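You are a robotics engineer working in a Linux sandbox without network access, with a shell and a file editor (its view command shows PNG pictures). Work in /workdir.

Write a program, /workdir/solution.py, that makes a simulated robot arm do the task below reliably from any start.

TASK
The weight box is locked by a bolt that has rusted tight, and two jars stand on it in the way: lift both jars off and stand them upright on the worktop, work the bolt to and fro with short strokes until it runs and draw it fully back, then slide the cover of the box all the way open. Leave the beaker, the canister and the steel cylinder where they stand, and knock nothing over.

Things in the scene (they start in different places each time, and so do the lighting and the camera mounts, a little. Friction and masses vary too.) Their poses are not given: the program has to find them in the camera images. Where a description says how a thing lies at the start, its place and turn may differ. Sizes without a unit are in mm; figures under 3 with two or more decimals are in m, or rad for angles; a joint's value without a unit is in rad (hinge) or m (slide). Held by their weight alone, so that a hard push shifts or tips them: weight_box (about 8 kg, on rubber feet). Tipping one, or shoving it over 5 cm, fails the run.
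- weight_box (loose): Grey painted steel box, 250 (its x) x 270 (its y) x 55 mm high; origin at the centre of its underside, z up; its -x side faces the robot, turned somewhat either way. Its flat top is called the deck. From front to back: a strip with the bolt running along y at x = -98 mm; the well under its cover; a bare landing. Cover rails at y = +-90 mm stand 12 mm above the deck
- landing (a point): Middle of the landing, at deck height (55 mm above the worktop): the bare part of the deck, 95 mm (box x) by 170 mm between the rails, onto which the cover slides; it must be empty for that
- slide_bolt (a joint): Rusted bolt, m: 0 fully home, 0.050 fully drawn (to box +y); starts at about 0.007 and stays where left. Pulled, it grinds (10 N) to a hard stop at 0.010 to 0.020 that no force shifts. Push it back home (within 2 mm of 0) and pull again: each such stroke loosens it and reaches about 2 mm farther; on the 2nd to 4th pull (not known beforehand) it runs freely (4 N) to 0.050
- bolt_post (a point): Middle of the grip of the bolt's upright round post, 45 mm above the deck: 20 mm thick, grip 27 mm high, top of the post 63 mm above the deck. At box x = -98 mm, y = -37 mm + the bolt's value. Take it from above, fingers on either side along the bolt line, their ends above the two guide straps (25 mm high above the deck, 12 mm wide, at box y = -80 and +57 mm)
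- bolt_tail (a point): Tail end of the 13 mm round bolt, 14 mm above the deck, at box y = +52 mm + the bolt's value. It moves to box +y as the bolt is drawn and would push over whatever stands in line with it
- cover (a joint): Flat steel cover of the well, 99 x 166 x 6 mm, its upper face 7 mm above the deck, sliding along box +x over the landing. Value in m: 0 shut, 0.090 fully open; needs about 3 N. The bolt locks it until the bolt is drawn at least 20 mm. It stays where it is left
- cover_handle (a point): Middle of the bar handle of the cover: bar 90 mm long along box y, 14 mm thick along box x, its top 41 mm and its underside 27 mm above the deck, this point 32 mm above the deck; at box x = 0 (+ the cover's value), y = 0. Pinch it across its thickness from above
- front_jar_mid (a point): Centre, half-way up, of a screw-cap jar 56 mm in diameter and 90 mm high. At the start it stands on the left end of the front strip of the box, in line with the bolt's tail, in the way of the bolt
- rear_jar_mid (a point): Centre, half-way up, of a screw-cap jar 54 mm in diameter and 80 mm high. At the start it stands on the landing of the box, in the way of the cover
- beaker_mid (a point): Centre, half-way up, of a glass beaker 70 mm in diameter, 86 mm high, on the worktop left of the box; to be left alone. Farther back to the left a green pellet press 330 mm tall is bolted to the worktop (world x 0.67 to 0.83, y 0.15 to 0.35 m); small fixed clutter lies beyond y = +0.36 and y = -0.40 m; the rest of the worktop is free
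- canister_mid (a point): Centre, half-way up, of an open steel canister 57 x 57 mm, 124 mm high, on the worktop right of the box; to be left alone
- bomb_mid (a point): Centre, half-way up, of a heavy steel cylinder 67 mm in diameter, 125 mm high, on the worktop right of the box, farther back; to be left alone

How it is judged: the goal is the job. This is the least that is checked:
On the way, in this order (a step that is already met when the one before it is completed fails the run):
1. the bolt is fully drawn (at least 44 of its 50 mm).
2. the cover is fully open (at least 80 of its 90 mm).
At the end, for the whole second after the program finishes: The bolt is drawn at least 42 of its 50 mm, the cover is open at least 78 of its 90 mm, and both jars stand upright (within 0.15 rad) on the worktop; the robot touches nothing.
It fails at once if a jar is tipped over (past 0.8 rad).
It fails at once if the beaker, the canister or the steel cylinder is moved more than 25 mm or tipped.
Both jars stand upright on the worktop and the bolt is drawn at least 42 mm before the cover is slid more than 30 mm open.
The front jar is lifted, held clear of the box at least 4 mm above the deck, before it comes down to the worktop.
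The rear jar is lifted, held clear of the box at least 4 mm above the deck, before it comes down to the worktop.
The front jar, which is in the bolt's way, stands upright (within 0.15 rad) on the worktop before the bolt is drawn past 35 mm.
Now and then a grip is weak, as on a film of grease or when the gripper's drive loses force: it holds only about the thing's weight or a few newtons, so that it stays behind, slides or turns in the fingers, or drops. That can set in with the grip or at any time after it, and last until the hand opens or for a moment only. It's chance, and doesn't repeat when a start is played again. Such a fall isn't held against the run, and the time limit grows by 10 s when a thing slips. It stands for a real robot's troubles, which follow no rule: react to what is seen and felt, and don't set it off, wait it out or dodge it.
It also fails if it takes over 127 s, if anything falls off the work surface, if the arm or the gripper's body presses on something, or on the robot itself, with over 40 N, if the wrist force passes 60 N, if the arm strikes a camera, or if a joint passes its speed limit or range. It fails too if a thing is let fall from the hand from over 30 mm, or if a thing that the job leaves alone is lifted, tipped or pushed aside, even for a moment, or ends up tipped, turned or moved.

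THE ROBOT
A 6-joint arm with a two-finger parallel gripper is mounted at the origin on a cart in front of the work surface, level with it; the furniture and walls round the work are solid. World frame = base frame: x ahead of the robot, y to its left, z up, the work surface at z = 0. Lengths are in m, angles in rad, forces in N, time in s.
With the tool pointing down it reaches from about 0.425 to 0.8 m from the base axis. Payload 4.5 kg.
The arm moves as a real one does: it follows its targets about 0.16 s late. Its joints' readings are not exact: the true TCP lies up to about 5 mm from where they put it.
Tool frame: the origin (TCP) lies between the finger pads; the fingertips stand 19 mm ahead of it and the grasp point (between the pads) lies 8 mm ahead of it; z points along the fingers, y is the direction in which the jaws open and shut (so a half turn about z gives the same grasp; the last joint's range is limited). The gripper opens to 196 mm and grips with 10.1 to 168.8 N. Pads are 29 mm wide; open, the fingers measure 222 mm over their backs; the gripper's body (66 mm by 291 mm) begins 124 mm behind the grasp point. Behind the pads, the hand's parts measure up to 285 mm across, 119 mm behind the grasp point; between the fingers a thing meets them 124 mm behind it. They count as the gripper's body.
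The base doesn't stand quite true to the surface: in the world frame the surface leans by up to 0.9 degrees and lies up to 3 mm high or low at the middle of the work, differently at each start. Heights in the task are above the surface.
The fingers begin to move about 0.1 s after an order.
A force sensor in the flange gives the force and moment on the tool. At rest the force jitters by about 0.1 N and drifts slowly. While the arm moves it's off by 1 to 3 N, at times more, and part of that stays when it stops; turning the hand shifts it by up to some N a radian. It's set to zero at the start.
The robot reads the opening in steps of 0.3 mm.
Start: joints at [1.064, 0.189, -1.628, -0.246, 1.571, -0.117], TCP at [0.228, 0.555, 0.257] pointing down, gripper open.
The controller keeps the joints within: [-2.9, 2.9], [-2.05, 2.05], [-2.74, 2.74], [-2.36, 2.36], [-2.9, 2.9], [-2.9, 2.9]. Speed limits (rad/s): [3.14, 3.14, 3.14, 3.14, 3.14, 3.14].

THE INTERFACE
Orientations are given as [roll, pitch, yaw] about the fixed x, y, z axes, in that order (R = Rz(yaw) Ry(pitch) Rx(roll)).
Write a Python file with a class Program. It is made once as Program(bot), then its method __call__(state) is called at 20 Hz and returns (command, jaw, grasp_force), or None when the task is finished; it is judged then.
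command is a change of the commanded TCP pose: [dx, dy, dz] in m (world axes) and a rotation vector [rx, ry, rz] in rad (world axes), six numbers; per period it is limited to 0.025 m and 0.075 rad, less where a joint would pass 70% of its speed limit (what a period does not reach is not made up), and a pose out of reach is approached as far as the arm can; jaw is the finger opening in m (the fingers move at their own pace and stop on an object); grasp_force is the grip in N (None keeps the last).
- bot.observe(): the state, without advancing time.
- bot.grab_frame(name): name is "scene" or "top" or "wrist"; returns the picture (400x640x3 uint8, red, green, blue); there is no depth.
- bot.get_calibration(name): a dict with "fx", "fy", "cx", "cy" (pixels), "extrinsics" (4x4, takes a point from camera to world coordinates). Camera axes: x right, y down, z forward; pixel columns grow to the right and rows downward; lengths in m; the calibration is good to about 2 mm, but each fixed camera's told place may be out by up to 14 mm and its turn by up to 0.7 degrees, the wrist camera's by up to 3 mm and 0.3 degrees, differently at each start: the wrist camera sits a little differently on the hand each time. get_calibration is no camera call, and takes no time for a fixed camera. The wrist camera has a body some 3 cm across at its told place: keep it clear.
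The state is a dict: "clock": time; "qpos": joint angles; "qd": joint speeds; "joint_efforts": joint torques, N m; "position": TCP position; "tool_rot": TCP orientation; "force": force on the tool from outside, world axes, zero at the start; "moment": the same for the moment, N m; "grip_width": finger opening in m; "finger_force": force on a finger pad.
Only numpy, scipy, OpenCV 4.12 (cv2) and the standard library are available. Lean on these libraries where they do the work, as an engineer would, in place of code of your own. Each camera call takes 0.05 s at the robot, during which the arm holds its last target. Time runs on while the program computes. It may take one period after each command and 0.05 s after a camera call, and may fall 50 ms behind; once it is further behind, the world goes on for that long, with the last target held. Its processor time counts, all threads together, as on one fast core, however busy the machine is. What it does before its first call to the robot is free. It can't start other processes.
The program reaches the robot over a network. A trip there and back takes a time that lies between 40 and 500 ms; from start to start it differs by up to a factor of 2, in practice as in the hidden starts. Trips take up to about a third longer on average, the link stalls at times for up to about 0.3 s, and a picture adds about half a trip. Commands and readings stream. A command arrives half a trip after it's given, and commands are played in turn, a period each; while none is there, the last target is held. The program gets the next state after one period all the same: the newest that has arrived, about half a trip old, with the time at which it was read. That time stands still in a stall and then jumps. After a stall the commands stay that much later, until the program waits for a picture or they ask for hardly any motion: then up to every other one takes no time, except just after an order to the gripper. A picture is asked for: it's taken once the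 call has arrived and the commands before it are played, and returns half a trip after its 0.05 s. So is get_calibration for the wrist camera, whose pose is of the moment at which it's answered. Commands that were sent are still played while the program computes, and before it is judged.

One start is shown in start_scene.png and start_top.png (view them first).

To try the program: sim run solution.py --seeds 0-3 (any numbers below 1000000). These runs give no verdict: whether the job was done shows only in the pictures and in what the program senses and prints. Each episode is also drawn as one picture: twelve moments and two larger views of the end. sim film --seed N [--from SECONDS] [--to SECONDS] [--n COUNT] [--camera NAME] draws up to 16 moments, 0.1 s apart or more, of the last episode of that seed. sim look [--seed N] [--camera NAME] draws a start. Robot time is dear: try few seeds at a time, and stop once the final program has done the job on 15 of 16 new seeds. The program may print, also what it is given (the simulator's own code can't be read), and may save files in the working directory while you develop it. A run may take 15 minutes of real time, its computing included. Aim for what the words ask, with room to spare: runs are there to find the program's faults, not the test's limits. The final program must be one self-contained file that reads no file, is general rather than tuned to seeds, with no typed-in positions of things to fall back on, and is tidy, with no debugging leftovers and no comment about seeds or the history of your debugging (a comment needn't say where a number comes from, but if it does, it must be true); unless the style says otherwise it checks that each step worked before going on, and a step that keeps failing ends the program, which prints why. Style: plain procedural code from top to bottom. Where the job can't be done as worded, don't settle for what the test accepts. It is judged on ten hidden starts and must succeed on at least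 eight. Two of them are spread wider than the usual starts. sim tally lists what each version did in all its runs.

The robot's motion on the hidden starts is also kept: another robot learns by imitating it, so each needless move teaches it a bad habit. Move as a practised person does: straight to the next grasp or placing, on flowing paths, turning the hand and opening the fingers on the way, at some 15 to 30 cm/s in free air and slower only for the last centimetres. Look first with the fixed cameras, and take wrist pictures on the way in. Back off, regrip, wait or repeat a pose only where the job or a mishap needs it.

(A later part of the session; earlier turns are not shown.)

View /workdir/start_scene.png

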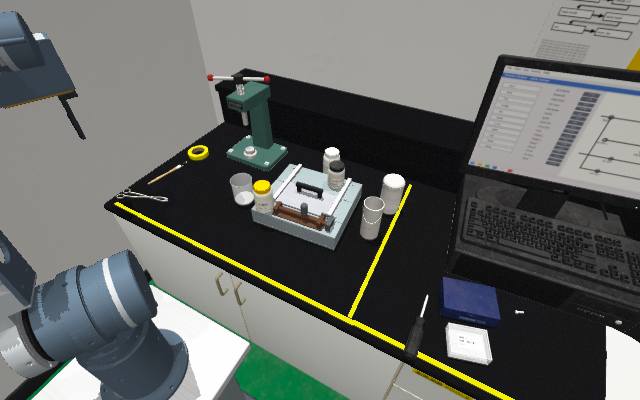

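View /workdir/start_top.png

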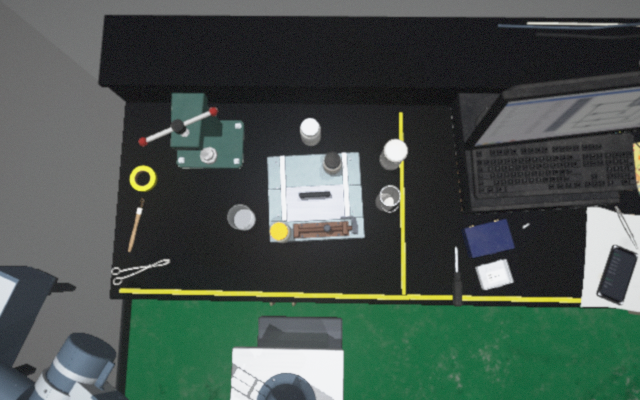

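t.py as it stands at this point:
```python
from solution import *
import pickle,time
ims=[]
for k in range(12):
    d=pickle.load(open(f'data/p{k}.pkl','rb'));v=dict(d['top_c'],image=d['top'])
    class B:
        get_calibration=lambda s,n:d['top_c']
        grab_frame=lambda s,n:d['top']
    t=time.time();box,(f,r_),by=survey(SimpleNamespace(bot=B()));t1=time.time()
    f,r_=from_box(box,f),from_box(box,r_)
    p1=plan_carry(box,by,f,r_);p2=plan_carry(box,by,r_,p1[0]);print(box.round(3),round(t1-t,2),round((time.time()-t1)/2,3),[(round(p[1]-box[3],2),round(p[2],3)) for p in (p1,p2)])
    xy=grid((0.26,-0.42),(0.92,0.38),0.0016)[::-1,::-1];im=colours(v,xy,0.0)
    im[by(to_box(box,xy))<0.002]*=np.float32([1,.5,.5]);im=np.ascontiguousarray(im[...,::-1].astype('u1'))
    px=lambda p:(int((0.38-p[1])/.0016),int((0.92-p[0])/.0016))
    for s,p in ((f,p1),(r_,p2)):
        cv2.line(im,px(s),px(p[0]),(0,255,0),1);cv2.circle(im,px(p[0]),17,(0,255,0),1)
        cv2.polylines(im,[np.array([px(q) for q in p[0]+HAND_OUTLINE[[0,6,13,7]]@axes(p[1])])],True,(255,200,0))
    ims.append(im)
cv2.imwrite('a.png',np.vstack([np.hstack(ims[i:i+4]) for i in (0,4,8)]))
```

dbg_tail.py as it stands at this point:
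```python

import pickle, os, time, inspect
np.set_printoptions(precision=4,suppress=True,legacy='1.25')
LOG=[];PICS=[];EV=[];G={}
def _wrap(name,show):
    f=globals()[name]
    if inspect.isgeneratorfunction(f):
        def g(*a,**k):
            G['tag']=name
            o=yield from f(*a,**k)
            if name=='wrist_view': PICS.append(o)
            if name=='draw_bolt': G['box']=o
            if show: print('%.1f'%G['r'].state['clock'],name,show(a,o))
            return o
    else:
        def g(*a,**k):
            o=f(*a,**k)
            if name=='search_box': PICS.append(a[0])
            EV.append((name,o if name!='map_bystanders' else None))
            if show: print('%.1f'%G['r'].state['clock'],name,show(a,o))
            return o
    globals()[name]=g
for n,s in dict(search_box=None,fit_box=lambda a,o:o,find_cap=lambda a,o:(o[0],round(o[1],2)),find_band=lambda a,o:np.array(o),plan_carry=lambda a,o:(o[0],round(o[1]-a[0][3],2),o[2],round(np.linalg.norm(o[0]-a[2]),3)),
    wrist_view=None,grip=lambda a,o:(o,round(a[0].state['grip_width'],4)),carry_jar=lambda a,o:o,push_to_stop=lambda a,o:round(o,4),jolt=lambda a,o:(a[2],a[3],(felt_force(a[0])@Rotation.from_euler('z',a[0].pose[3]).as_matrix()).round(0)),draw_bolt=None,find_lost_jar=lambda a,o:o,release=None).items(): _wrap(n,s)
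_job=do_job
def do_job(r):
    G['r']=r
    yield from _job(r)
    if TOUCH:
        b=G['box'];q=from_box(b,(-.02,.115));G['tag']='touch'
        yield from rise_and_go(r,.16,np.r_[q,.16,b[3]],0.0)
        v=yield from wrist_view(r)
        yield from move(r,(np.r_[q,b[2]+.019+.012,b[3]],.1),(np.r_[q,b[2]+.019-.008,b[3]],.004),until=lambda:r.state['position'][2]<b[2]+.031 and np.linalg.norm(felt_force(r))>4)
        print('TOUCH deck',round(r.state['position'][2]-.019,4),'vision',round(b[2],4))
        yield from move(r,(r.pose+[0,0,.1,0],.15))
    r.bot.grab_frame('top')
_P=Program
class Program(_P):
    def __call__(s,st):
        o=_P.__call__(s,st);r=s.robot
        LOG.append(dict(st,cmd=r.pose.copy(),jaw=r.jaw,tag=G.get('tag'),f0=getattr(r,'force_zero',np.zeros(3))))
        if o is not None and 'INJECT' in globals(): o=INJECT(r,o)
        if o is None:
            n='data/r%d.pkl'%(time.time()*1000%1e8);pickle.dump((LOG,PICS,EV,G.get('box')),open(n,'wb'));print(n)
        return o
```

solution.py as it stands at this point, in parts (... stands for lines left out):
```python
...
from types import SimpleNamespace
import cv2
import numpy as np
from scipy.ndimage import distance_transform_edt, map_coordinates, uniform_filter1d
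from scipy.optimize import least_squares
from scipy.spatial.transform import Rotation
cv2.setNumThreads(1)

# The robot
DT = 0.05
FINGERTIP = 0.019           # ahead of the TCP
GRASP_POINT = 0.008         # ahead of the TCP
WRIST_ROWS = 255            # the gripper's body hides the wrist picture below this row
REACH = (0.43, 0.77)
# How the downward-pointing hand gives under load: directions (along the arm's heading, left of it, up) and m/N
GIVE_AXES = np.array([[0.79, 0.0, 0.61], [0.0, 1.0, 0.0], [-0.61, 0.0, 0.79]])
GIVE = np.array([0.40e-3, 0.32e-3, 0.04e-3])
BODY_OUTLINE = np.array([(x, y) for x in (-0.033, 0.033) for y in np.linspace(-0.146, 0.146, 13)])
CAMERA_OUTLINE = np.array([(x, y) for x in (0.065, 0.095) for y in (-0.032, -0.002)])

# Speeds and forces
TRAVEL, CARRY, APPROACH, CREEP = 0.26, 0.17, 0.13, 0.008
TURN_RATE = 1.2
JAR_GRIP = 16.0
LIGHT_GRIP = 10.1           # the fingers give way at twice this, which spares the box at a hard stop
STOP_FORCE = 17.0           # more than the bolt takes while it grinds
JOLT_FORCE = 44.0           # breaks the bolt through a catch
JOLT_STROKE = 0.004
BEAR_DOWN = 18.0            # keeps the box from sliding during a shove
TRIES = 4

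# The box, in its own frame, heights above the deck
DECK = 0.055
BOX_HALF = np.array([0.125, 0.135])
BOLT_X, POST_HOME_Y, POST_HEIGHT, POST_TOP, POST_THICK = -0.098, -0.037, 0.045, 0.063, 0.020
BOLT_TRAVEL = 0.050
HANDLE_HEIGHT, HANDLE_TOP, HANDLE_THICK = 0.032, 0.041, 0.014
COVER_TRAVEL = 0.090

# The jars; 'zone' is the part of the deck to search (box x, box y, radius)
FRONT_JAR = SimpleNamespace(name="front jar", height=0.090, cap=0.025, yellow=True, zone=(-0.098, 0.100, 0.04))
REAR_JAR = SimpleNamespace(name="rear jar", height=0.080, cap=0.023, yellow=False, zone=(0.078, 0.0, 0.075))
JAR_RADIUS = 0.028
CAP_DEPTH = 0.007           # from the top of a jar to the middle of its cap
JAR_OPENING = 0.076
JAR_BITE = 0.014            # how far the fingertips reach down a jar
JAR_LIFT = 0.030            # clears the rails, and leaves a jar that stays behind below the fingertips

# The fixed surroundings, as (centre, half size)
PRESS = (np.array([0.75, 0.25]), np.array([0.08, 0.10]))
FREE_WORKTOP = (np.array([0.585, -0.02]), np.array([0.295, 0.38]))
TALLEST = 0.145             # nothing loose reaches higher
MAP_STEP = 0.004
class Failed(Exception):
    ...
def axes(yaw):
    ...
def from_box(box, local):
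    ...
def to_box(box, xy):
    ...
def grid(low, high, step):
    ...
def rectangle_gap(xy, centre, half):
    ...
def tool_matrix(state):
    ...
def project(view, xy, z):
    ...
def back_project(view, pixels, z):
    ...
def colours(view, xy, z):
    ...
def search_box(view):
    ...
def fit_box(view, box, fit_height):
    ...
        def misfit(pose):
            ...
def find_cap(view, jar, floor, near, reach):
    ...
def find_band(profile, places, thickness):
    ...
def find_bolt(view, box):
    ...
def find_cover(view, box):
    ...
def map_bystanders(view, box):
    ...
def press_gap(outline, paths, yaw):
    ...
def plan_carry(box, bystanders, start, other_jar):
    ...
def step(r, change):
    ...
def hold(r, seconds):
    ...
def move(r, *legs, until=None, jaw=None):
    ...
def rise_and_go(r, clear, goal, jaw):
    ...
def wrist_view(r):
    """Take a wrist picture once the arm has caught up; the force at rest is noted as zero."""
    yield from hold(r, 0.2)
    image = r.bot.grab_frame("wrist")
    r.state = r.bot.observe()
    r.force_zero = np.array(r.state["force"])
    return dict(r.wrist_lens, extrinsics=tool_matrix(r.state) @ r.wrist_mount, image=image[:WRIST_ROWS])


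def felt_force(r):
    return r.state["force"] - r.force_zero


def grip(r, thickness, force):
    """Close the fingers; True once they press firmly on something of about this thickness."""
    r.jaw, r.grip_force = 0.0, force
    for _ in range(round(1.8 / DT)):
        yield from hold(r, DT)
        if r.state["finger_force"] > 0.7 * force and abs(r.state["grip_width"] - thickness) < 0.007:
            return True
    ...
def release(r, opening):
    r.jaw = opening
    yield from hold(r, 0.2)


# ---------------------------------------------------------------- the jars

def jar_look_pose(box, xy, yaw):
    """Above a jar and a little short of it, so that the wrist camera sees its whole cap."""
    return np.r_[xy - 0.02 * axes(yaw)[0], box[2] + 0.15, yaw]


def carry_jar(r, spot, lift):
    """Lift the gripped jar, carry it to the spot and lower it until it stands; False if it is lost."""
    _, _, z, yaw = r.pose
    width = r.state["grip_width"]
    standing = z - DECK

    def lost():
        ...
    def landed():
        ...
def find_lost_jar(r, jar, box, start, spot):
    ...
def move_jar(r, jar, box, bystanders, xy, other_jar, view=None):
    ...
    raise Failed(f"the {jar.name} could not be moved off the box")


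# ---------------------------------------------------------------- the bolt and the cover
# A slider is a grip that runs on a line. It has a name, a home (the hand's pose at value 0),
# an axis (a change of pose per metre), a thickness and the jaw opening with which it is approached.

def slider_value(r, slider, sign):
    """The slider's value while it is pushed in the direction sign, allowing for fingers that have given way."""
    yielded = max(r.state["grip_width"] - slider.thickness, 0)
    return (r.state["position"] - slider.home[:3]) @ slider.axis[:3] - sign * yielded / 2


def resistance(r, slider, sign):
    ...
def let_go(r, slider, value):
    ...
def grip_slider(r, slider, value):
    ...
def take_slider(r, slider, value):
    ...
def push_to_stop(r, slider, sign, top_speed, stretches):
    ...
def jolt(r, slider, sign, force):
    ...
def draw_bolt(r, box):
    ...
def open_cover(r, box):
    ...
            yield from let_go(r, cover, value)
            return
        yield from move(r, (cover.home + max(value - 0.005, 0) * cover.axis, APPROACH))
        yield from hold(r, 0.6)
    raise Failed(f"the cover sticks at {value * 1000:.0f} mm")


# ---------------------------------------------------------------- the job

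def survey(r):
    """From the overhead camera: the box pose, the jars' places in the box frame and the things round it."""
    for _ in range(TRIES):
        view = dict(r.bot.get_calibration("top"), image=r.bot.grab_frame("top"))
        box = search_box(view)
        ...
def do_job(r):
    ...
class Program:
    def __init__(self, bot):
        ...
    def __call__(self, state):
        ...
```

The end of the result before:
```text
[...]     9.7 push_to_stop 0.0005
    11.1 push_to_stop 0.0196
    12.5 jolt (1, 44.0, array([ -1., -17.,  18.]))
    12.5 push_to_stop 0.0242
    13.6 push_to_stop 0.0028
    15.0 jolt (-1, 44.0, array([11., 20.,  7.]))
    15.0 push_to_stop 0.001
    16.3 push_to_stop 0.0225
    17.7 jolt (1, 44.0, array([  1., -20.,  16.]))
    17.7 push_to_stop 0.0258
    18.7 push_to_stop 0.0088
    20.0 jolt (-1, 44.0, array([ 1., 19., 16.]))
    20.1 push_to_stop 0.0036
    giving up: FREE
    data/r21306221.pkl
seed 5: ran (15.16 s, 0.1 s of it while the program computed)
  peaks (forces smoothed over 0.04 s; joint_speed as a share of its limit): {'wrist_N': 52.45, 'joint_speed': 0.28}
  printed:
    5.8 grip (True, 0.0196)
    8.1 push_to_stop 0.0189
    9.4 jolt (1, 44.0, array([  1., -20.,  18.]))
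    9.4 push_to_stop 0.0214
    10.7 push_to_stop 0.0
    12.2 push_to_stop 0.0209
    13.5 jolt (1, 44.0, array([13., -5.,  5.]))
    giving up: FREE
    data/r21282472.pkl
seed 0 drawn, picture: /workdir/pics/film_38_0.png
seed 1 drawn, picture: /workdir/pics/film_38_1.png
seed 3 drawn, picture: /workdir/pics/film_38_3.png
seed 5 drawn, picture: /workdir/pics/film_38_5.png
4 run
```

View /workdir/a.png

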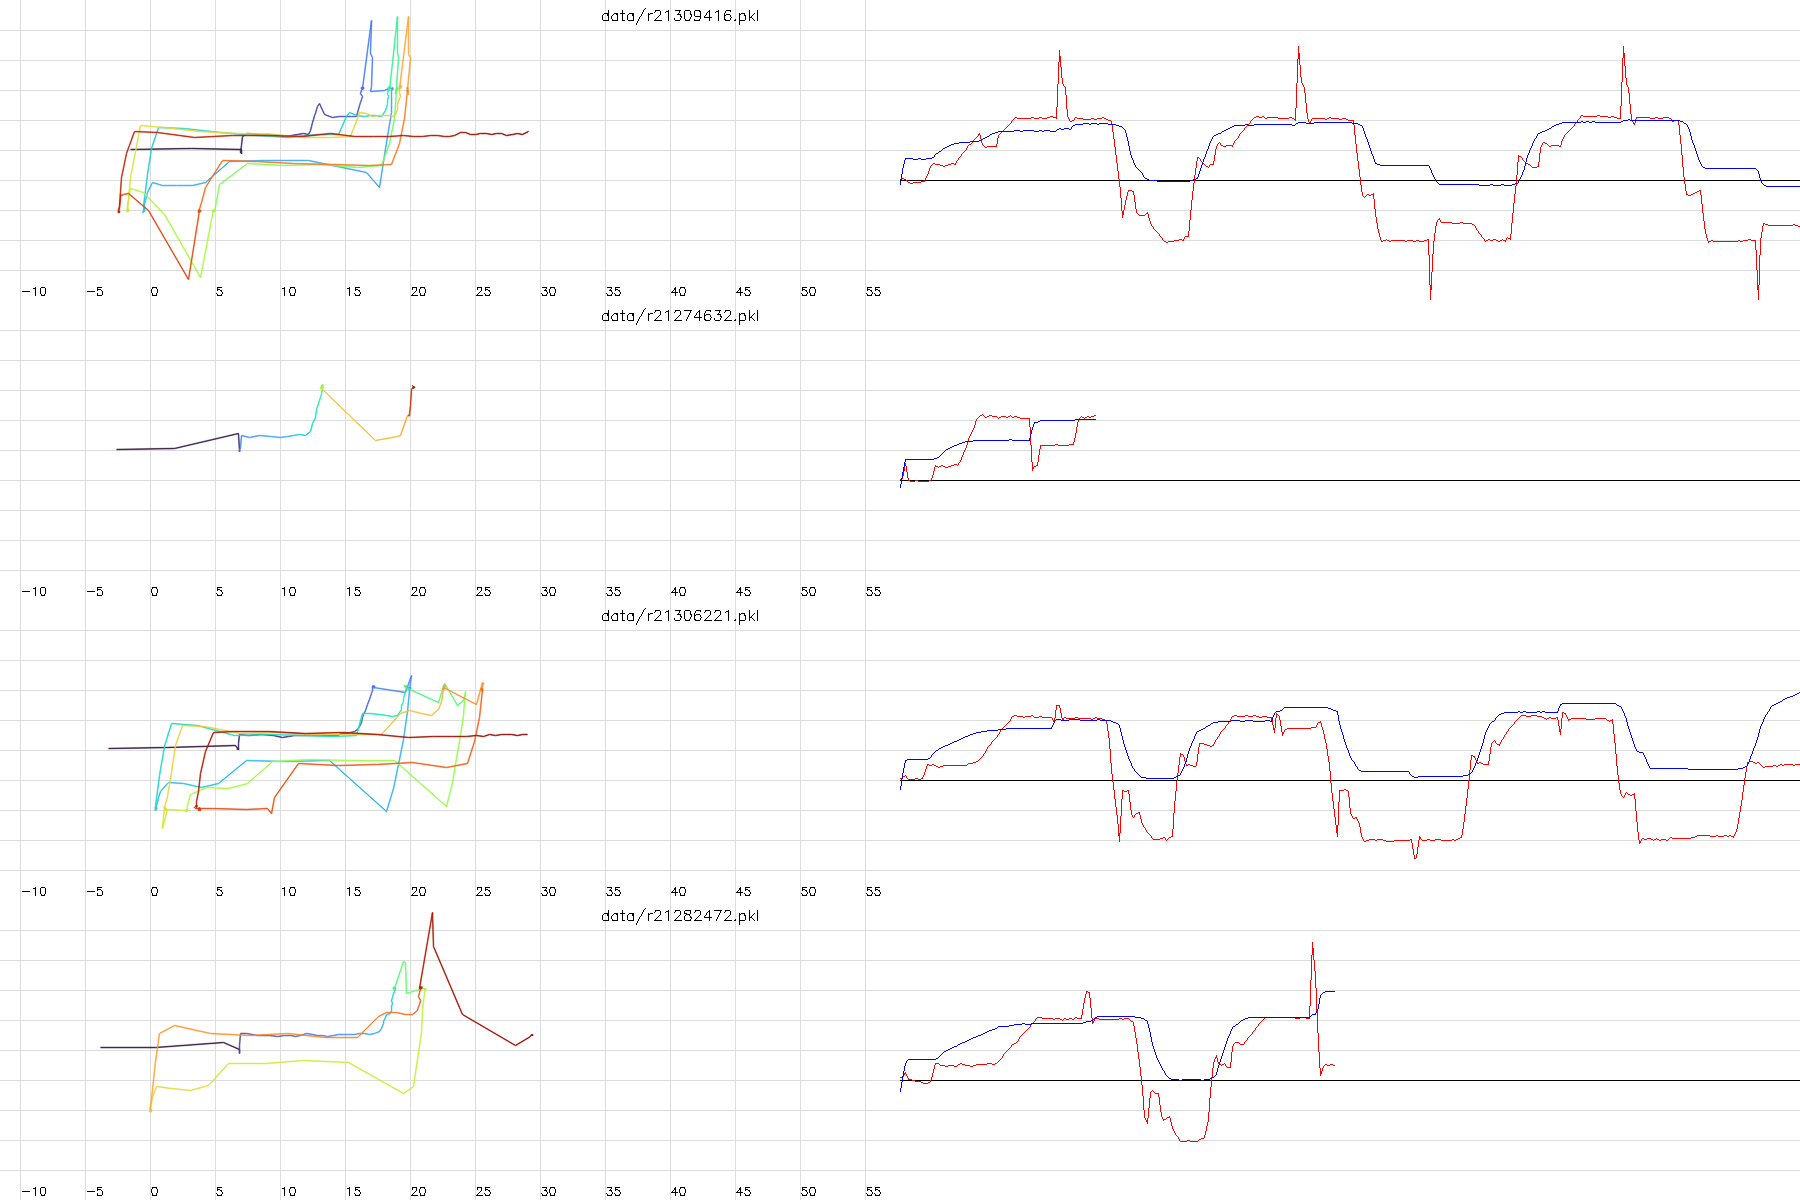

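```bash
cd /workdir; cat > t.py <<'E'
from solution import *
import pickle
np.set_printoptions(precision=1,suppress=True,linewidth=190)
ims=[]
for f,zt in (('r21087023',.0535),('r21087967',.0553),('r21089760',.0532)):
    log,pics,ev,b=pickle.load(open(f'data/{f}.pkl','rb'))
    v=pics[3];b=b.copy()
    def edges(a,bb,z,n=6):
        loc=np.linspace(a,bb,1400)[None]+np.linspace(-.003,.003,5)[:,None,None]*(np.abs(np.subtract(a,bb))<1e-9)
        g=np.gradient(uniform_filter1d(colours(v,from_box(b,loc),z).mean((0,2)),5));t=np.linspace(a,bb,1400).sum(1)-np.array(a)[np.abs(np.subtract(a,bb))<1e-9]
        from scipy.signal import find_peaks
        p,_=find_peaks(abs(g),height=1.5,distance=8);return t[p]*1e3
    for x in (-.03,.08): print('y edges deck',x,edges((x,-.16),(x,.16),zt),'rail',edges((x,-.11),(x,.11),zt+.012))
    print('x edges',edges((-.15,.115),(.15,.115),zt),'handle',edges((.001,-.06),(.001,.06),zt+.036))
    ims.append(v['image'][...,::-1])
cv2.imwrite('a.png',cv2.resize(np.vstack(ims[:2]),None,fx=2.5,fy=2.5,interpolation=cv2.INTER_CUBIC))
E
python3 t.py
```

View /workdir/a.png

```text
y edges deck -0.03 [-134.2  -98.5  -85.7  -83.4   83.6   86.3   99.8  133. ] rail [-96.6 -84.4 -82.3  79.2  81.7  94.7]
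y edges deck 0.08 [-133.5  -98.   -84.5  -81.1   83.4   85.7   99.2  131. ] rail [-96.3 -84.1 -80.8  79.   80.9  94.1]
x edges [-123.4  -97.7  -65.3   26.9   29.3  123. ] handle [-46.5 -45.8  42.4  43.2  44.7]
y edges deck -0.03 [-133.5  -97.6  -84.1   82.9   85.7   99.2  122.5  132.1] rail [-96.  -82.8 -81.5  78.5  81.1  94.1]
y edges deck 0.08 [-154.7 -146.7 -136.2 -132.8  -97.3  -84.5  -82.2   80.6   84.5   98.7  130. ] rail [-83.3 -81.1  76.   80.4  93.8]
x edges [-122.8  -77.7  -64.9   11.5   26.3   28.6   30.6  121.5] handle [-47.1 -46.  -44.6  42.1  43.1  44.4]
y edges deck -0.03 [-133.5  -98.9  -85.4  -82.9   82.9   85.4   98.9  131.9] rail [-97.3 -84.2 -81.9  78.5  80.9  94. ]
y edges deck 0.08 [-133.   -97.8  -84.1  -81.8   82.5   84.3   98.   130. ] rail [-96.  -82.8 -80.6  77.9  80.1  93.3]
x edges [-122.1  -65.7  -63.2  -56.9   26.3   28.4  121.9] handle [-46.3 -45.3  41.   42.1  43.3]
```

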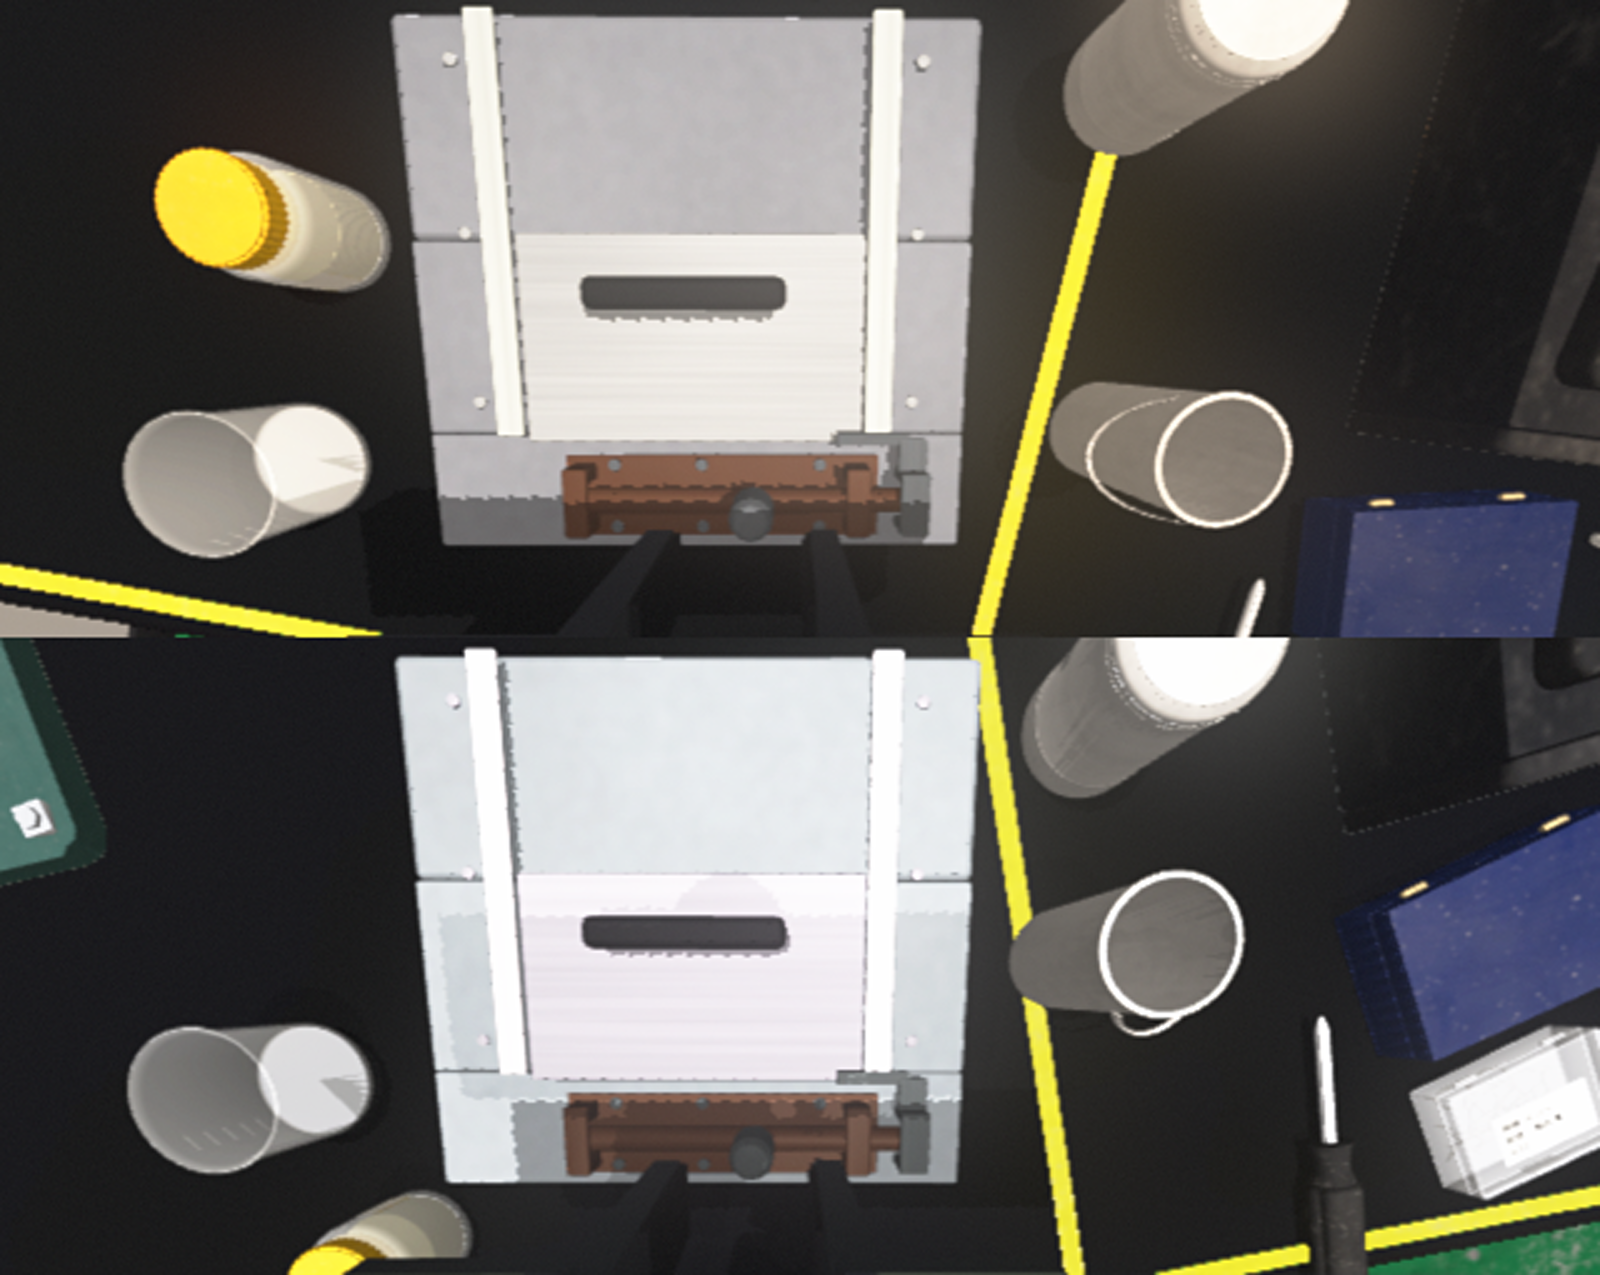

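```bash
cd /workdir; cat > t.py <<'E'
import solution
from solution import *
import pickle
np.set_printoptions(precision=4,suppress=True,linewidth=190)
_ls=solution.least_squares;last={}
def ls(*a,**k):
    f=_ls(*a,**k);last['e']=np.median(abs(f.fun));return f
solution.least_squares=ls
for k1 in (0,-.04,-.06,-.08,-.10,-.13):
  o=[]
  for f,zt in (('r21087023',.0535),('r21087967',.0553),('r21089760',.0532)):
    log,pics,ev,b=pickle.load(open(f'data/{f}.pkl','rb'))
    for v in (pics[1],pics[3]):
        K=np.array([[v['fx'],0,v['cx']],[0,v['fy'],v['cy']],[0,0,1]])
        w=dict(v,image=cv2.undistort(v['image'],K,np.array([k1,0,0,0])))
        bb=fit_box(w,b,True);o.append('%5.1f(%.2f)'%((bb[2]-zt)*1e3,last['e']*1e3))
  print(k1,*o)
E
python3 t.py
```

```text
0  -7.3(0.43)  -5.6(0.50)  -7.8(0.50)  -7.8(0.47)  -8.8(0.49)  -8.3(0.55)
-0.04  -0.9(0.07)  -0.6(0.26)  -1.8(0.47)  -2.7(0.07)  -3.0(0.07)  -3.2(0.41)
-0.06   2.4(0.10)   2.2(0.15)   0.9(0.07)  -0.4(0.09)  -0.1(0.43)  -0.4(0.07)
-0.08   5.5(0.45)   4.5(0.36)   3.6(0.05)   1.7(0.49)   2.8(0.50)   1.8(0.44)
-0.1   8.9(0.33)   6.7(0.42)   6.2(0.37)   3.7(0.42)   5.8(0.54)   3.8(0.48)
-0.13  12.7(0.41)   9.6(0.54)   9.6(0.33)   6.5(0.43)  11.2(0.58)   6.7(0.52)
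```

```bash
cd /workdir; python3 - <<'E'
s=open('solution.py').read()
def rep(a,b):
    global s
    assert s.count(a)==1,a
    s=s.replace(a,b)
rep("REACH = (0.43, 0.77)\n","WRIST_BARREL = -0.055       # radial distortion of the wrist lens\nREACH = (0.43, 0.77)\n")
rep("JAR_BITE = 0.014 ","JAR_BITE = 0.017 ")
a=s.index("STOP_FORCE = ");b=s.index("TRIES = 4")
s=s[:a]+'''GRIND_FORCE = 9.0           # more than the bolt takes while it runs
STOP_FORCE = 15.5           # more than it takes while it grinds
JOLT_FORCE = 42.0           # knocks it through a catch
BEAR_DOWN = 18.0            # keeps the box from sliding meanwhile
'''+s[b:]
rep('''    yield from hold(r, 0.2)
    image = r.bot.grab_frame("wrist")
    r.state = r.bot.observe()
    r.force_zero = np.array(r.state["force"])
    return dict(r.wrist_lens, extrinsics=tool_matrix(r.state) @ r.wrist_mount, image=image[:WRIST_ROWS])
''','''    yield from hold(r, 0.2)
    asked = r.state["clock"]
    image = r.bot.grab_frame("wrist")
    r.state = r.bot.observe()
    r.round_trip = min(r.state["clock"] - asked, 0.75)
    r.force_zero = np.array(r.state["force"])
    lens = r.wrist_lens
    matrix = np.array([[lens["fx"], 0, lens["cx"]], [0, lens["fy"], lens["cy"]], [0, 0, 1]])
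    image = cv2.undistort(image[:WRIST_ROWS], matrix, np.array([WRIST_BARREL, 0, 0, 0]))
    return dict(lens, extrinsics=tool_matrix(r.state) @ r.wrist_mount, image=image)


def catch_up(r):
    """Hold until the state shows what the commands given so far have done."""
    until = r.state["clock"] + r.round_trip + 0.1
    while r.state["clock"] < until:
        yield from hold(r, DT)
''')
rep('''"""Take a wrist picture once the arm has caught up; the force at rest is noted as zero."""''','''"""Take a wrist picture once the arm is at rest, noting the force at rest and how long the link takes."""''')
a=s.index("def slider_value(");b=s.index("# ---------------------------------------------------------------- the job")
s=s[:a]+'''def yielded(r, slider):
    """How far each finger has been forced back from the slider's grip."""
    return max(r.state["grip_width"] - slider.thickness, 0) / 2


def slider_value(r, slider, sign):
    """The slider's value while it is pushed in the direction sign."""
    return (r.state["position"] - slider.home[:3]) @ slider.axis[:3] - sign * yielded(r, slider)


def let_go(r, slider, value):
    """Open the fingers while the hand, relieved, centres on the slider."""
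    r.jaw = max(slider.opening, r.state["grip_width"])
    yield from move(r, (slider.home + value * slider.axis, APPROACH))


def grip_slider(r, slider, value):
    for _ in range(TRIES):
        if (yield from grip(r, slider.thickness, LIGHT_GRIP)):
            r.sag = r.state["position"] - r.pose[:3]
            return
        print(f"{slider.name}: no firm grip")
        yield from let_go(r, slider, value)
        yield from catch_up(r)
    raise Failed(f"the {slider.name} cannot be gripped")


def take_slider(r, slider, value):
    grasp = slider.home + value * slider.axis
    yield from move(r, (grasp + [0, 0, 0.035, 0], TRAVEL * 0.7), (grasp, APPROACH))
    yield from grip_slider(r, slider, value)


def stroke(r, slider, sign, top_speed, stretches):
    """Drive the slider in the direction sign, creeping through the (from, to) stretches where a stop is expected.

    Returns (its value at the stop, how far it ground on its way there), or None if the grip turns weak."""
    stretches = sign * np.array(stretches)
    speed, force, grinding_from, firm_at = 0.0, 0.0, None, r.state["clock"]
    while True:
        reached = sign * slider_value(r, slider, sign)
        ordered = sign * (r.pose - slider.home) @ slider.axis
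        earlier, force = force, -sign * felt_force(r) @ slider.axis[:3]
        if force < GRIND_FORCE:
            grinding_from = None
        elif grinding_from is None:
            grinding_from = reached
        if r.state["finger_force"] > LIGHT_GRIP / 2:
            firm_at = r.state["clock"]
        elif r.state["clock"] > firm_at + 0.3:
            return None
        overrun = reached > stretches[0, 1]
        if min(earlier, force) > (GRIND_FORCE if overrun else STOP_FORCE):
            return sign * reached, reached - grinding_from
        if overrun and len(stretches) > 1:
            stretches = stretches[1:]
        if ordered > stretches[-1, 1] + 0.020:
            raise Failed(f"the {slider.name} meets no stop")
        braking = np.sqrt(CREEP ** 2 + 2 * 0.25 * max(stretches[0, 0] - ordered - speed * DT, 0))
        speed = min(speed + 0.4 * DT, braking, top_speed)
        on_line = slider.home + sign * ordered * slider.axis
        yield from step(r, sign * speed * DT * slider.axis + np.clip(on_line - r.pose, -0.002, 0.002))


def push_to_stop(r, slider, sign, top_speed, stretches):
    """A stroke, with the slider gripped anew whenever it slips."""
    for _ in range(TRIES):
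        stop = yield from stroke(r, slider, sign, top_speed, stretches)
        if stop:
            return stop
        print(f"{slider.name}: weak grip")
        yield from catch_up(r)
        value = slider_value(r, slider, sign)
        yield from let_go(r, slider, value)
        yield from catch_up(r)
        yield from grip_slider(r, slider, value)
    raise Failed(f"the {slider.name} keeps slipping")


def jolt(r, slider, sign):
    """Knock a slider that has stopped, without shoving the box.

    The hand bears down and leans on it until the light grip gives way a little; tightening the grip for a
    moment then strikes the blow. The arm is a spring: its load is set by how far its target lies beyond it."""
    give_axes = GIVE_AXES @ Rotation.from_euler("z", r.state["qpos"][0]).as_matrix().T
    give = give_axes.T @ np.diag(GIVE) @ give_axes
    way = sign * slider.axis[:3]
    spring = np.linalg.solve(give, way)
    blow = np.clip(15.0 / (spring @ way), 0.0025, 0.004)        # the fingers' travel, good for some 15 N more
    added_down = max(-spring[2] * blow, 0)
    load = 2 * LIGHT_GRIP * way - [0, 0, BEAR_DOWN - added_down / 2]
    target = r.state["position"] - r.sag + (blow - yielded(r, slider)) * way + give @ load
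    yield from move(r, (np.r_[target, r.pose[3]], 0.08))
    yield from hold(r, 0.15)
    r.grip_force = JOLT_FORCE / 2
    yield from hold(r, 0.1)
    r.grip_force = LIGHT_GRIP
    yield from catch_up(r)


def push_bolt_home(r, bolt):
    """Push the bolt back; it grinds over the last millimetres, so a dead stop is a catch short of home."""
    caught = None
    for _ in range(3):
        value, ground = yield from push_to_stop(r, bolt, -1, 0.06, [(-0.004, -0.012)])
        if value < 0.009 and (value < -0.001 or ground > 0.002 or caught is not None and caught - value > 0.0035):
            return value
        if caught is not None and caught - value < 0.0035:
            break
        caught = value
        yield from jolt(r, bolt, -1)
    return None


def draw_bolt(r, box):
    """Work the bolt to and fro until it runs, and leave it fully drawn. Returns the box pose as seen."""
    opening = 0.044
    for attempt in range(TRIES):
        above = np.r_[from_box(box, (BOLT_X, POST_HOME_Y + 0.007)), box[2] + 0.13 + 0.02 * attempt, box[3]]
        yield from rise_and_go(r, box[2] + 0.10, above, opening)
        view = yield from wrist_view(r)
        seen = fit_box(view, box, True)
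        value = None if seen is None else find_bolt(view, seen)
        if value is not None:
            break
    else:
        raise Failed("the bolt's post is not seen")
    box = seen
    home = np.r_[from_box(box, (BOLT_X, POST_HOME_Y)), box[2] + POST_HEIGHT + GRASP_POINT + 0.002, box[3]]
    bolt = SimpleNamespace(name="bolt", home=home, axis=np.r_[axes(box[3])[1], 0, 0],
                           thickness=POST_THICK, opening=opening)
    yield from take_slider(r, bolt, value)

    jam, end, drawn = (0.013, 0.025), (BOLT_TRAVEL + 0.001, BOLT_TRAVEL + 0.010), BOLT_TRAVEL - 0.006
    for _ in range(10):
        value, _ = yield from push_to_stop(r, bolt, +1, 0.06, [jam, end])
        jam = (value + 0.002, value + 0.008)
        if value < drawn:
            yield from jolt(r, bolt, +1)
            value, _ = yield from push_to_stop(r, bolt, +1, 0.06, [jam, end])
        if value >= drawn:
            yield from let_go(r, bolt, value)
            return box
        shift = yield from push_bolt_home(r, bolt)
        if shift is not None:       # values count from where home was last felt
            bolt.home = bolt.home + shift * bolt.axis
            jam = (jam[0] - shift, jam[1] - shift)
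    raise Failed("the bolt does not come free")


def open_cover(r, box):
    opening = 0.040
    for attempt in range(TRIES):
        above = np.r_[box[:2], box[2] + 0.105 + 0.02 * attempt, box[3] + np.pi / 2]
        yield from rise_and_go(r, box[2] + POST_TOP + FINGERTIP + 0.018, above, opening)
        view = yield from wrist_view(r)
        seen = fit_box(view, box, False)
        box = box if seen is None else seen
        x = find_cover(view, box)
        if x is not None:
            break
    else:
        raise Failed("the cover's handle is not seen")
    home = np.r_[from_box(box, (x, 0)), box[2] + HANDLE_HEIGHT + GRASP_POINT, box[3] + np.pi / 2]
    cover = SimpleNamespace(name="cover", home=home, axis=np.r_[axes(box[3])[0], 0, 0],
                            thickness=HANDLE_THICK, opening=opening)
    yield from take_slider(r, cover, 0.001)
    for _ in range(TRIES):
        value, _ = yield from push_to_stop(r, cover, +1, 0.12, [(COVER_TRAVEL + 0.001, COVER_TRAVEL + 0.006)])
        if value > COVER_TRAVEL - 0.005:
            yield from let_go(r, cover, value)
            return
        yield from move(r, (cover.home + max(value - 0.005, 0) * cover.axis, APPROACH))
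        yield from catch_up(r)
    raise Failed(f"the cover sticks at {value * 1000:.0f} mm")


'''+s[b:]
open('solution.py','w').write(s)
d=open('dbg_tail.py').read()
d=d.replace("(a[2],a[3],","(a[2],").replace("push_to_stop=lambda a,o:round(o,4)","push_to_stop=lambda a,o:(a[2],np.array(o))")
d=d.replace("            n='data/r","            m={}\n            for l in LOG: m[l['tag']]=max(m.get(l['tag'],0),round(np.linalg.norm(l['force'])))\n            print(m)\n            n='data/r")
open('dbg_tail.py','w').write(d)
E
(cat solution.py; echo TOUCH=0; cat dbg_tail.py) > dbg.py; sim run dbg.py --seeds 1,6,7,8 | tee o.txt | grep -v '0.0 find_cap'; python3 st.py $(grep -o 'data/r.*pkl' o.txt)
```

View /workdir/a.png

```text
seed 1: ran (58.4 s, 0.17 s of it while the program computed)
  peaks (forces smoothed over 0.04 s; joint_speed as a share of its limit): {'wrist_N': 48.05, 'joint_speed': 0.35}
  printed:
    0.0 fit_box [ 0.532  -0.114   0.055   0.1954]
    4.4 fit_box [ 0.5383 -0.1294  0.0551  0.1942]
    4.4 plan_carry (array([0.5319, 0.0718]), 0.0, 0.03, 0.163)
    4.4 find_cap (array([ 0.4199, -0.0482]), 0.96)
    5.9 grip (True, 0.0479)
    9.7 carry_jar True
    9.9 plan_carry (array([ 0.7368, -0.1664]), 0.0, 0.03, 0.11)
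    12.5 find_cap (array([ 0.6268, -0.1654]), 0.78)
    14.0 grip (True, 0.046)
    17.4 carry_jar True
    20.2 fit_box [ 0.5367 -0.1258  0.055   0.1959]
    20.2 find_band [-0.031   0.3285]
    21.8 grip (True, 0.0196)
    22.7 push_to_stop (1, array([0.0109, 0.0005]))
    24.1 jolt (1, array([ -4., -11.,  20.]))
    24.6 push_to_stop (1, array([0.0178, 0.0011]))
    25.6 push_to_stop (-1, array([0.0074, 0.0004]))
    27.0 jolt (-1, array([-0., 20., 13.]))
    27.0 push_to_stop (-1, array([0.0058, 0.    ]))
    28.9 push_to_stop (1, array([0.0198, 0.0006]))
    30.5 jolt (1, array([ -4., -14.,  18.]))
    31.0 push_to_stop (1, array([0.0263, 0.0003]))
    31.9 push_to_stop (-1, array([0.0183, 0.0006]))
    33.4 jolt (-1, array([ 0., 20., 12.]))
    33.5 push_to_stop (-1, array([ 0.0169, -0.    ]))
    35.5 push_to_stop (1, array([0.0311, 0.0009]))
    36.9 jolt (1, array([ -5., -10.,  18.]))
    37.5 push_to_stop (1, array([0.0387, 0.0006]))
    38.4 push_to_stop (-1, array([0.0307, 0.0005]))
    40.1 jolt (-1, array([ 0., 20., 13.]))
    40.1 push_to_stop (-1, array([0.0292, 0.    ]))
    42.1 push_to_stop (1, array([0.0435, 0.0009]))
    43.5 jolt (1, array([ -4., -19.,  17.]))
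    43.6 push_to_stop (1, array([0.0483, 0.    ]))
    46.8 fit_box [ 0.5269 -0.1079  0.0525  0.1003]
    46.8 find_band [0.0025 0.7866]
    48.3 grip (True, 0.014)
    49.0 push_to_stop (1, array([0.009 , 0.0009]))
    51.3 push_to_stop (1, array([0.0096, 0.0024]))
    54.9 push_to_stop (1, array([0.092, 0.   ]))
    done: both jars are on the worktop, the bolt is drawn and the cover is open
    {None: 6, 'wrist_view': 7, 'grip': 6, 'carry_jar': 22, 'release': 25, 'draw_bolt': 19, 'push_to_stop': 29, 'jolt': 49}
    data/r21530460.pkl
seed 6: ran (47.68 s, 0.13 s of it while the program computed)
  peaks (forces smoothed over 0.04 s; joint_speed as a share of its limit): {'wrist_N': 39.61, 'joint_speed': 0.38}
  printed:
    0.0 fit_box [ 0.5362 -0.0966  0.055  -0.18  ]
    3.9 fit_box [ 0.5331 -0.0925  0.0591 -0.1866]
    3.9 plan_carry (array([0.5724, 0.1099]), 0.0, 0.03, 0.136)
    3.9 find_cap (array([0.4614, 0.0279]), 0.97)
    5.3 grip (True, 0.0476)
    8.7 carry_jar True
    8.9 plan_carry (array([ 0.7137, -0.151 ]), 0.0, 0.03, 0.108)
    11.1 find_cap (array([ 0.6137, -0.111 ]), 0.93)
    12.5 grip (True, 0.0457)
    15.8 carry_jar True
    18.5 fit_box [ 0.5325 -0.0888  0.0591 -0.1878]
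    18.5 find_band [-0.031   0.3583]
    19.9 grip (True, 0.0193)
    21.5 push_to_stop (1, array([0.0161, 0.0005]))
    22.7 jolt (1, array([  1., -20.,  14.]))
    22.8 push_to_stop (1, array([0.0203, 0.    ]))
    23.9 push_to_stop (-1, array([0.0008, 0.0049]))
    25.5 push_to_stop (1, array([0.0189, 0.0033]))
    26.8 jolt (1, array([ -2., -20.,  17.]))
    26.8 push_to_stop (1, array([0.0228, 0.    ]))
    27.8 push_to_stop (-1, array([0.0082, 0.0006]))
    29.0 jolt (-1, array([-1., 15., 14.]))
    29.4 push_to_stop (-1, array([0.003, 0.   ]))
    31.3 push_to_stop (1, array([0.021 , 0.0034]))
    32.5 jolt (1, array([ -1., -20.,  15.]))
    32.6 push_to_stop (1, array([ 0.0247, -0.    ]))
    33.5 push_to_stop (-1, array([0.0084, 0.0005]))
    34.8 jolt (-1, array([12., 11., -1.]))
    35.2 push_to_stop (-1, array([0.0031, 0.0002]))
    38.3 push_to_stop (1, array([0.0499, 0.0003]))
    41.3 fit_box [ 0.533  -0.0852  0.0565 -0.2108]
    41.3 find_band [0.0025 1.308 ]
    42.7 grip (True, 0.014)
    44.4 push_to_stop (1, array([0.0896, 0.    ]))
    done: both jars are on the worktop, the bolt is drawn and the cover is open
    {None: 5, 'wrist_view': 8, 'grip': 6, 'carry_jar': 17, 'release': 17, 'draw_bolt': 10, 'push_to_stop': 32, 'jolt': 36}
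    data/r21510607.pkl
seed 7: ran (44.68 s, 0.09 s of it while the program computed)
  peaks (forces smoothed over 0.04 s; joint_speed as a share of its limit): {'wrist_N': 53.94, 'joint_speed': 0.38}
  printed:
    0.0 fit_box [ 0.562  -0.036   0.055  -0.3608]
    4.0 fit_box [ 0.5552 -0.0355  0.0568 -0.3683]
    4.0 plan_carry (array([0.4178, 0.1281]), 0.0, 0.03, 0.085)
    4.0 find_cap (array([0.4978, 0.0971]), 0.97)
    5.5 grip (True, 0.0479)
    8.5 carry_jar True
    8.7 plan_carry (array([ 0.7109, -0.1596]), 0.0, 0.03, 0.12)
    11.3 find_cap (array([ 0.6319, -0.0686]), 0.86)
    12.8 grip (True, 0.046)
    16.2 carry_jar True
    19.1 fit_box [ 0.5546 -0.0318  0.0562 -0.3661]
    19.1 find_band [-0.0325  0.3577]
    20.6 grip (True, 0.0196)
    21.9 push_to_stop (1, array([0.0139, 0.0004]))
    23.3 jolt (1, array([  4., -20.,  13.]))
    23.4 push_to_stop (1, array([ 0.0148, -0.    ]))
    24.4 push_to_stop (-1, array([0.0025, 0.0006]))
    25.9 jolt (-1, array([ 6., 16., 14.]))
    25.9 push_to_stop (-1, array([-0.0028,  0.    ]))
    27.5 push_to_stop (1, array([0.0187, 0.0034]))
    28.9 jolt (1, array([  4., -20.,  12.]))
    28.9 push_to_stop (1, array([ 0.0213, -0.    ]))
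    30.4 push_to_stop (-1, array([0.    , 0.0049]))
    31.9 push_to_stop (1, array([0.0206, 0.0032]))
    33.4 jolt (1, array([16., -4., -2.]))
    34.8 push_to_stop (1, array([0.0503, 0.0003]))
    38.0 fit_box [ 0.5536 -0.0351  0.0561 -0.3683]
    38.0 find_band [0.002  1.1674]
    39.4 grip (True, 0.014)
    41.2 push_to_stop (1, array([0.0905, 0.0002]))
    done: both jars are on the worktop, the bolt is drawn and the cover is open
    {None: 4, 'wrist_view': 5, 'grip': 4, 'carry_jar': 26, 'release': 30, 'draw_bolt': 18, 'push_to_stop': 29, 'jolt': 64}
    data/r21509610.pkl
seed 8: ran (47.93 s, 0.18 s of it while the program computed)
  peaks (forces smoothed over 0.04 s; joint_speed as a share of its limit): {'wrist_N': 41.71, 'joint_speed': 0.36}
  printed:
    0.0 fit_box [ 0.5931 -0.0912  0.055   0.175 ]
    3.9 fit_box [ 0.5885 -0.0838  0.0538  0.1751]
    3.9 plan_carry (array([0.5876, 0.1216]), -0.35, 0.03, 0.163)
    3.9 find_cap (array([0.4766, 0.0016]), 0.97)
    5.4 grip (True, 0.0476)
    8.9 carry_jar True
    9.1 plan_carry (array([ 0.4083, -0.1482]), 0.0, 0.078, 0.273)
    11.3 find_cap (array([ 0.6793, -0.1072]), 0.88)
    12.6 grip (True, 0.046)
    17.1 carry_jar True
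    18.9 fit_box [ 0.5894 -0.0804  0.0543  0.1786]
    18.9 find_band [-0.0315  0.3166]
    20.3 grip (True, 0.0196)
    21.4 push_to_stop (1, array([0.0132, 0.0005]))
    22.5 jolt (1, array([  0., -20.,  19.]))
    22.6 push_to_stop (1, array([ 0.016, -0.   ]))
    23.8 push_to_stop (-1, array([-0.0015,  0.0048]))
    25.0 push_to_stop (1, array([0.0167, 0.0031]))
    26.2 jolt (1, array([ -1., -20.,  19.]))
    26.3 push_to_stop (1, array([0.0193, 0.    ]))
    27.2 push_to_stop (-1, array([0.0013, 0.0057]))
    28.6 push_to_stop (1, array([0.019 , 0.0033]))
    29.9 jolt (1, array([ -3., -16.,  21.]))
    29.9 push_to_stop (1, array([0.0226, 0.    ]))
    31.0 push_to_stop (-1, array([0.0014, 0.0044]))
    32.4 push_to_stop (1, array([0.021 , 0.0032]))
    33.6 jolt (1, array([ -1., -20.,  18.]))
    33.6 push_to_stop (1, array([ 0.0231, -0.    ]))
    34.5 push_to_stop (-1, array([0.0068, 0.0004]))
    35.6 jolt (-1, array([10.,  6., -7.]))
    36.2 push_to_stop (-1, array([0.0019, 0.0005]))
    39.0 push_to_stop (1, array([0.0502, 0.0002]))
    41.8 fit_box [ 0.5864 -0.0798  0.0515  0.1604]
    41.8 find_band [0.002  1.2989]
    43.1 grip (True, 0.014)
    44.7 push_to_stop (1, array([0.0902, 0.0001]))
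    done: both jars are on the worktop, the bolt is drawn and the cover is open
    {None: 6, 'wrist_view': 7, 'grip': 8, 'carry_jar': 22, 'release': 22, 'draw_bolt': 7, 'push_to_stop': 34, 'jolt': 60}
    data/r21519016.pkl
seed 1 drawn, picture: /workdir/pics/film_42_1.png
seed 6 drawn, picture: /workdir/pics/film_42_6.png
seed 7 drawn, picture: /workdir/pics/film_42_7.png
seed 8 drawn, picture: /workdir/pics/film_42_8.png
4 run
```

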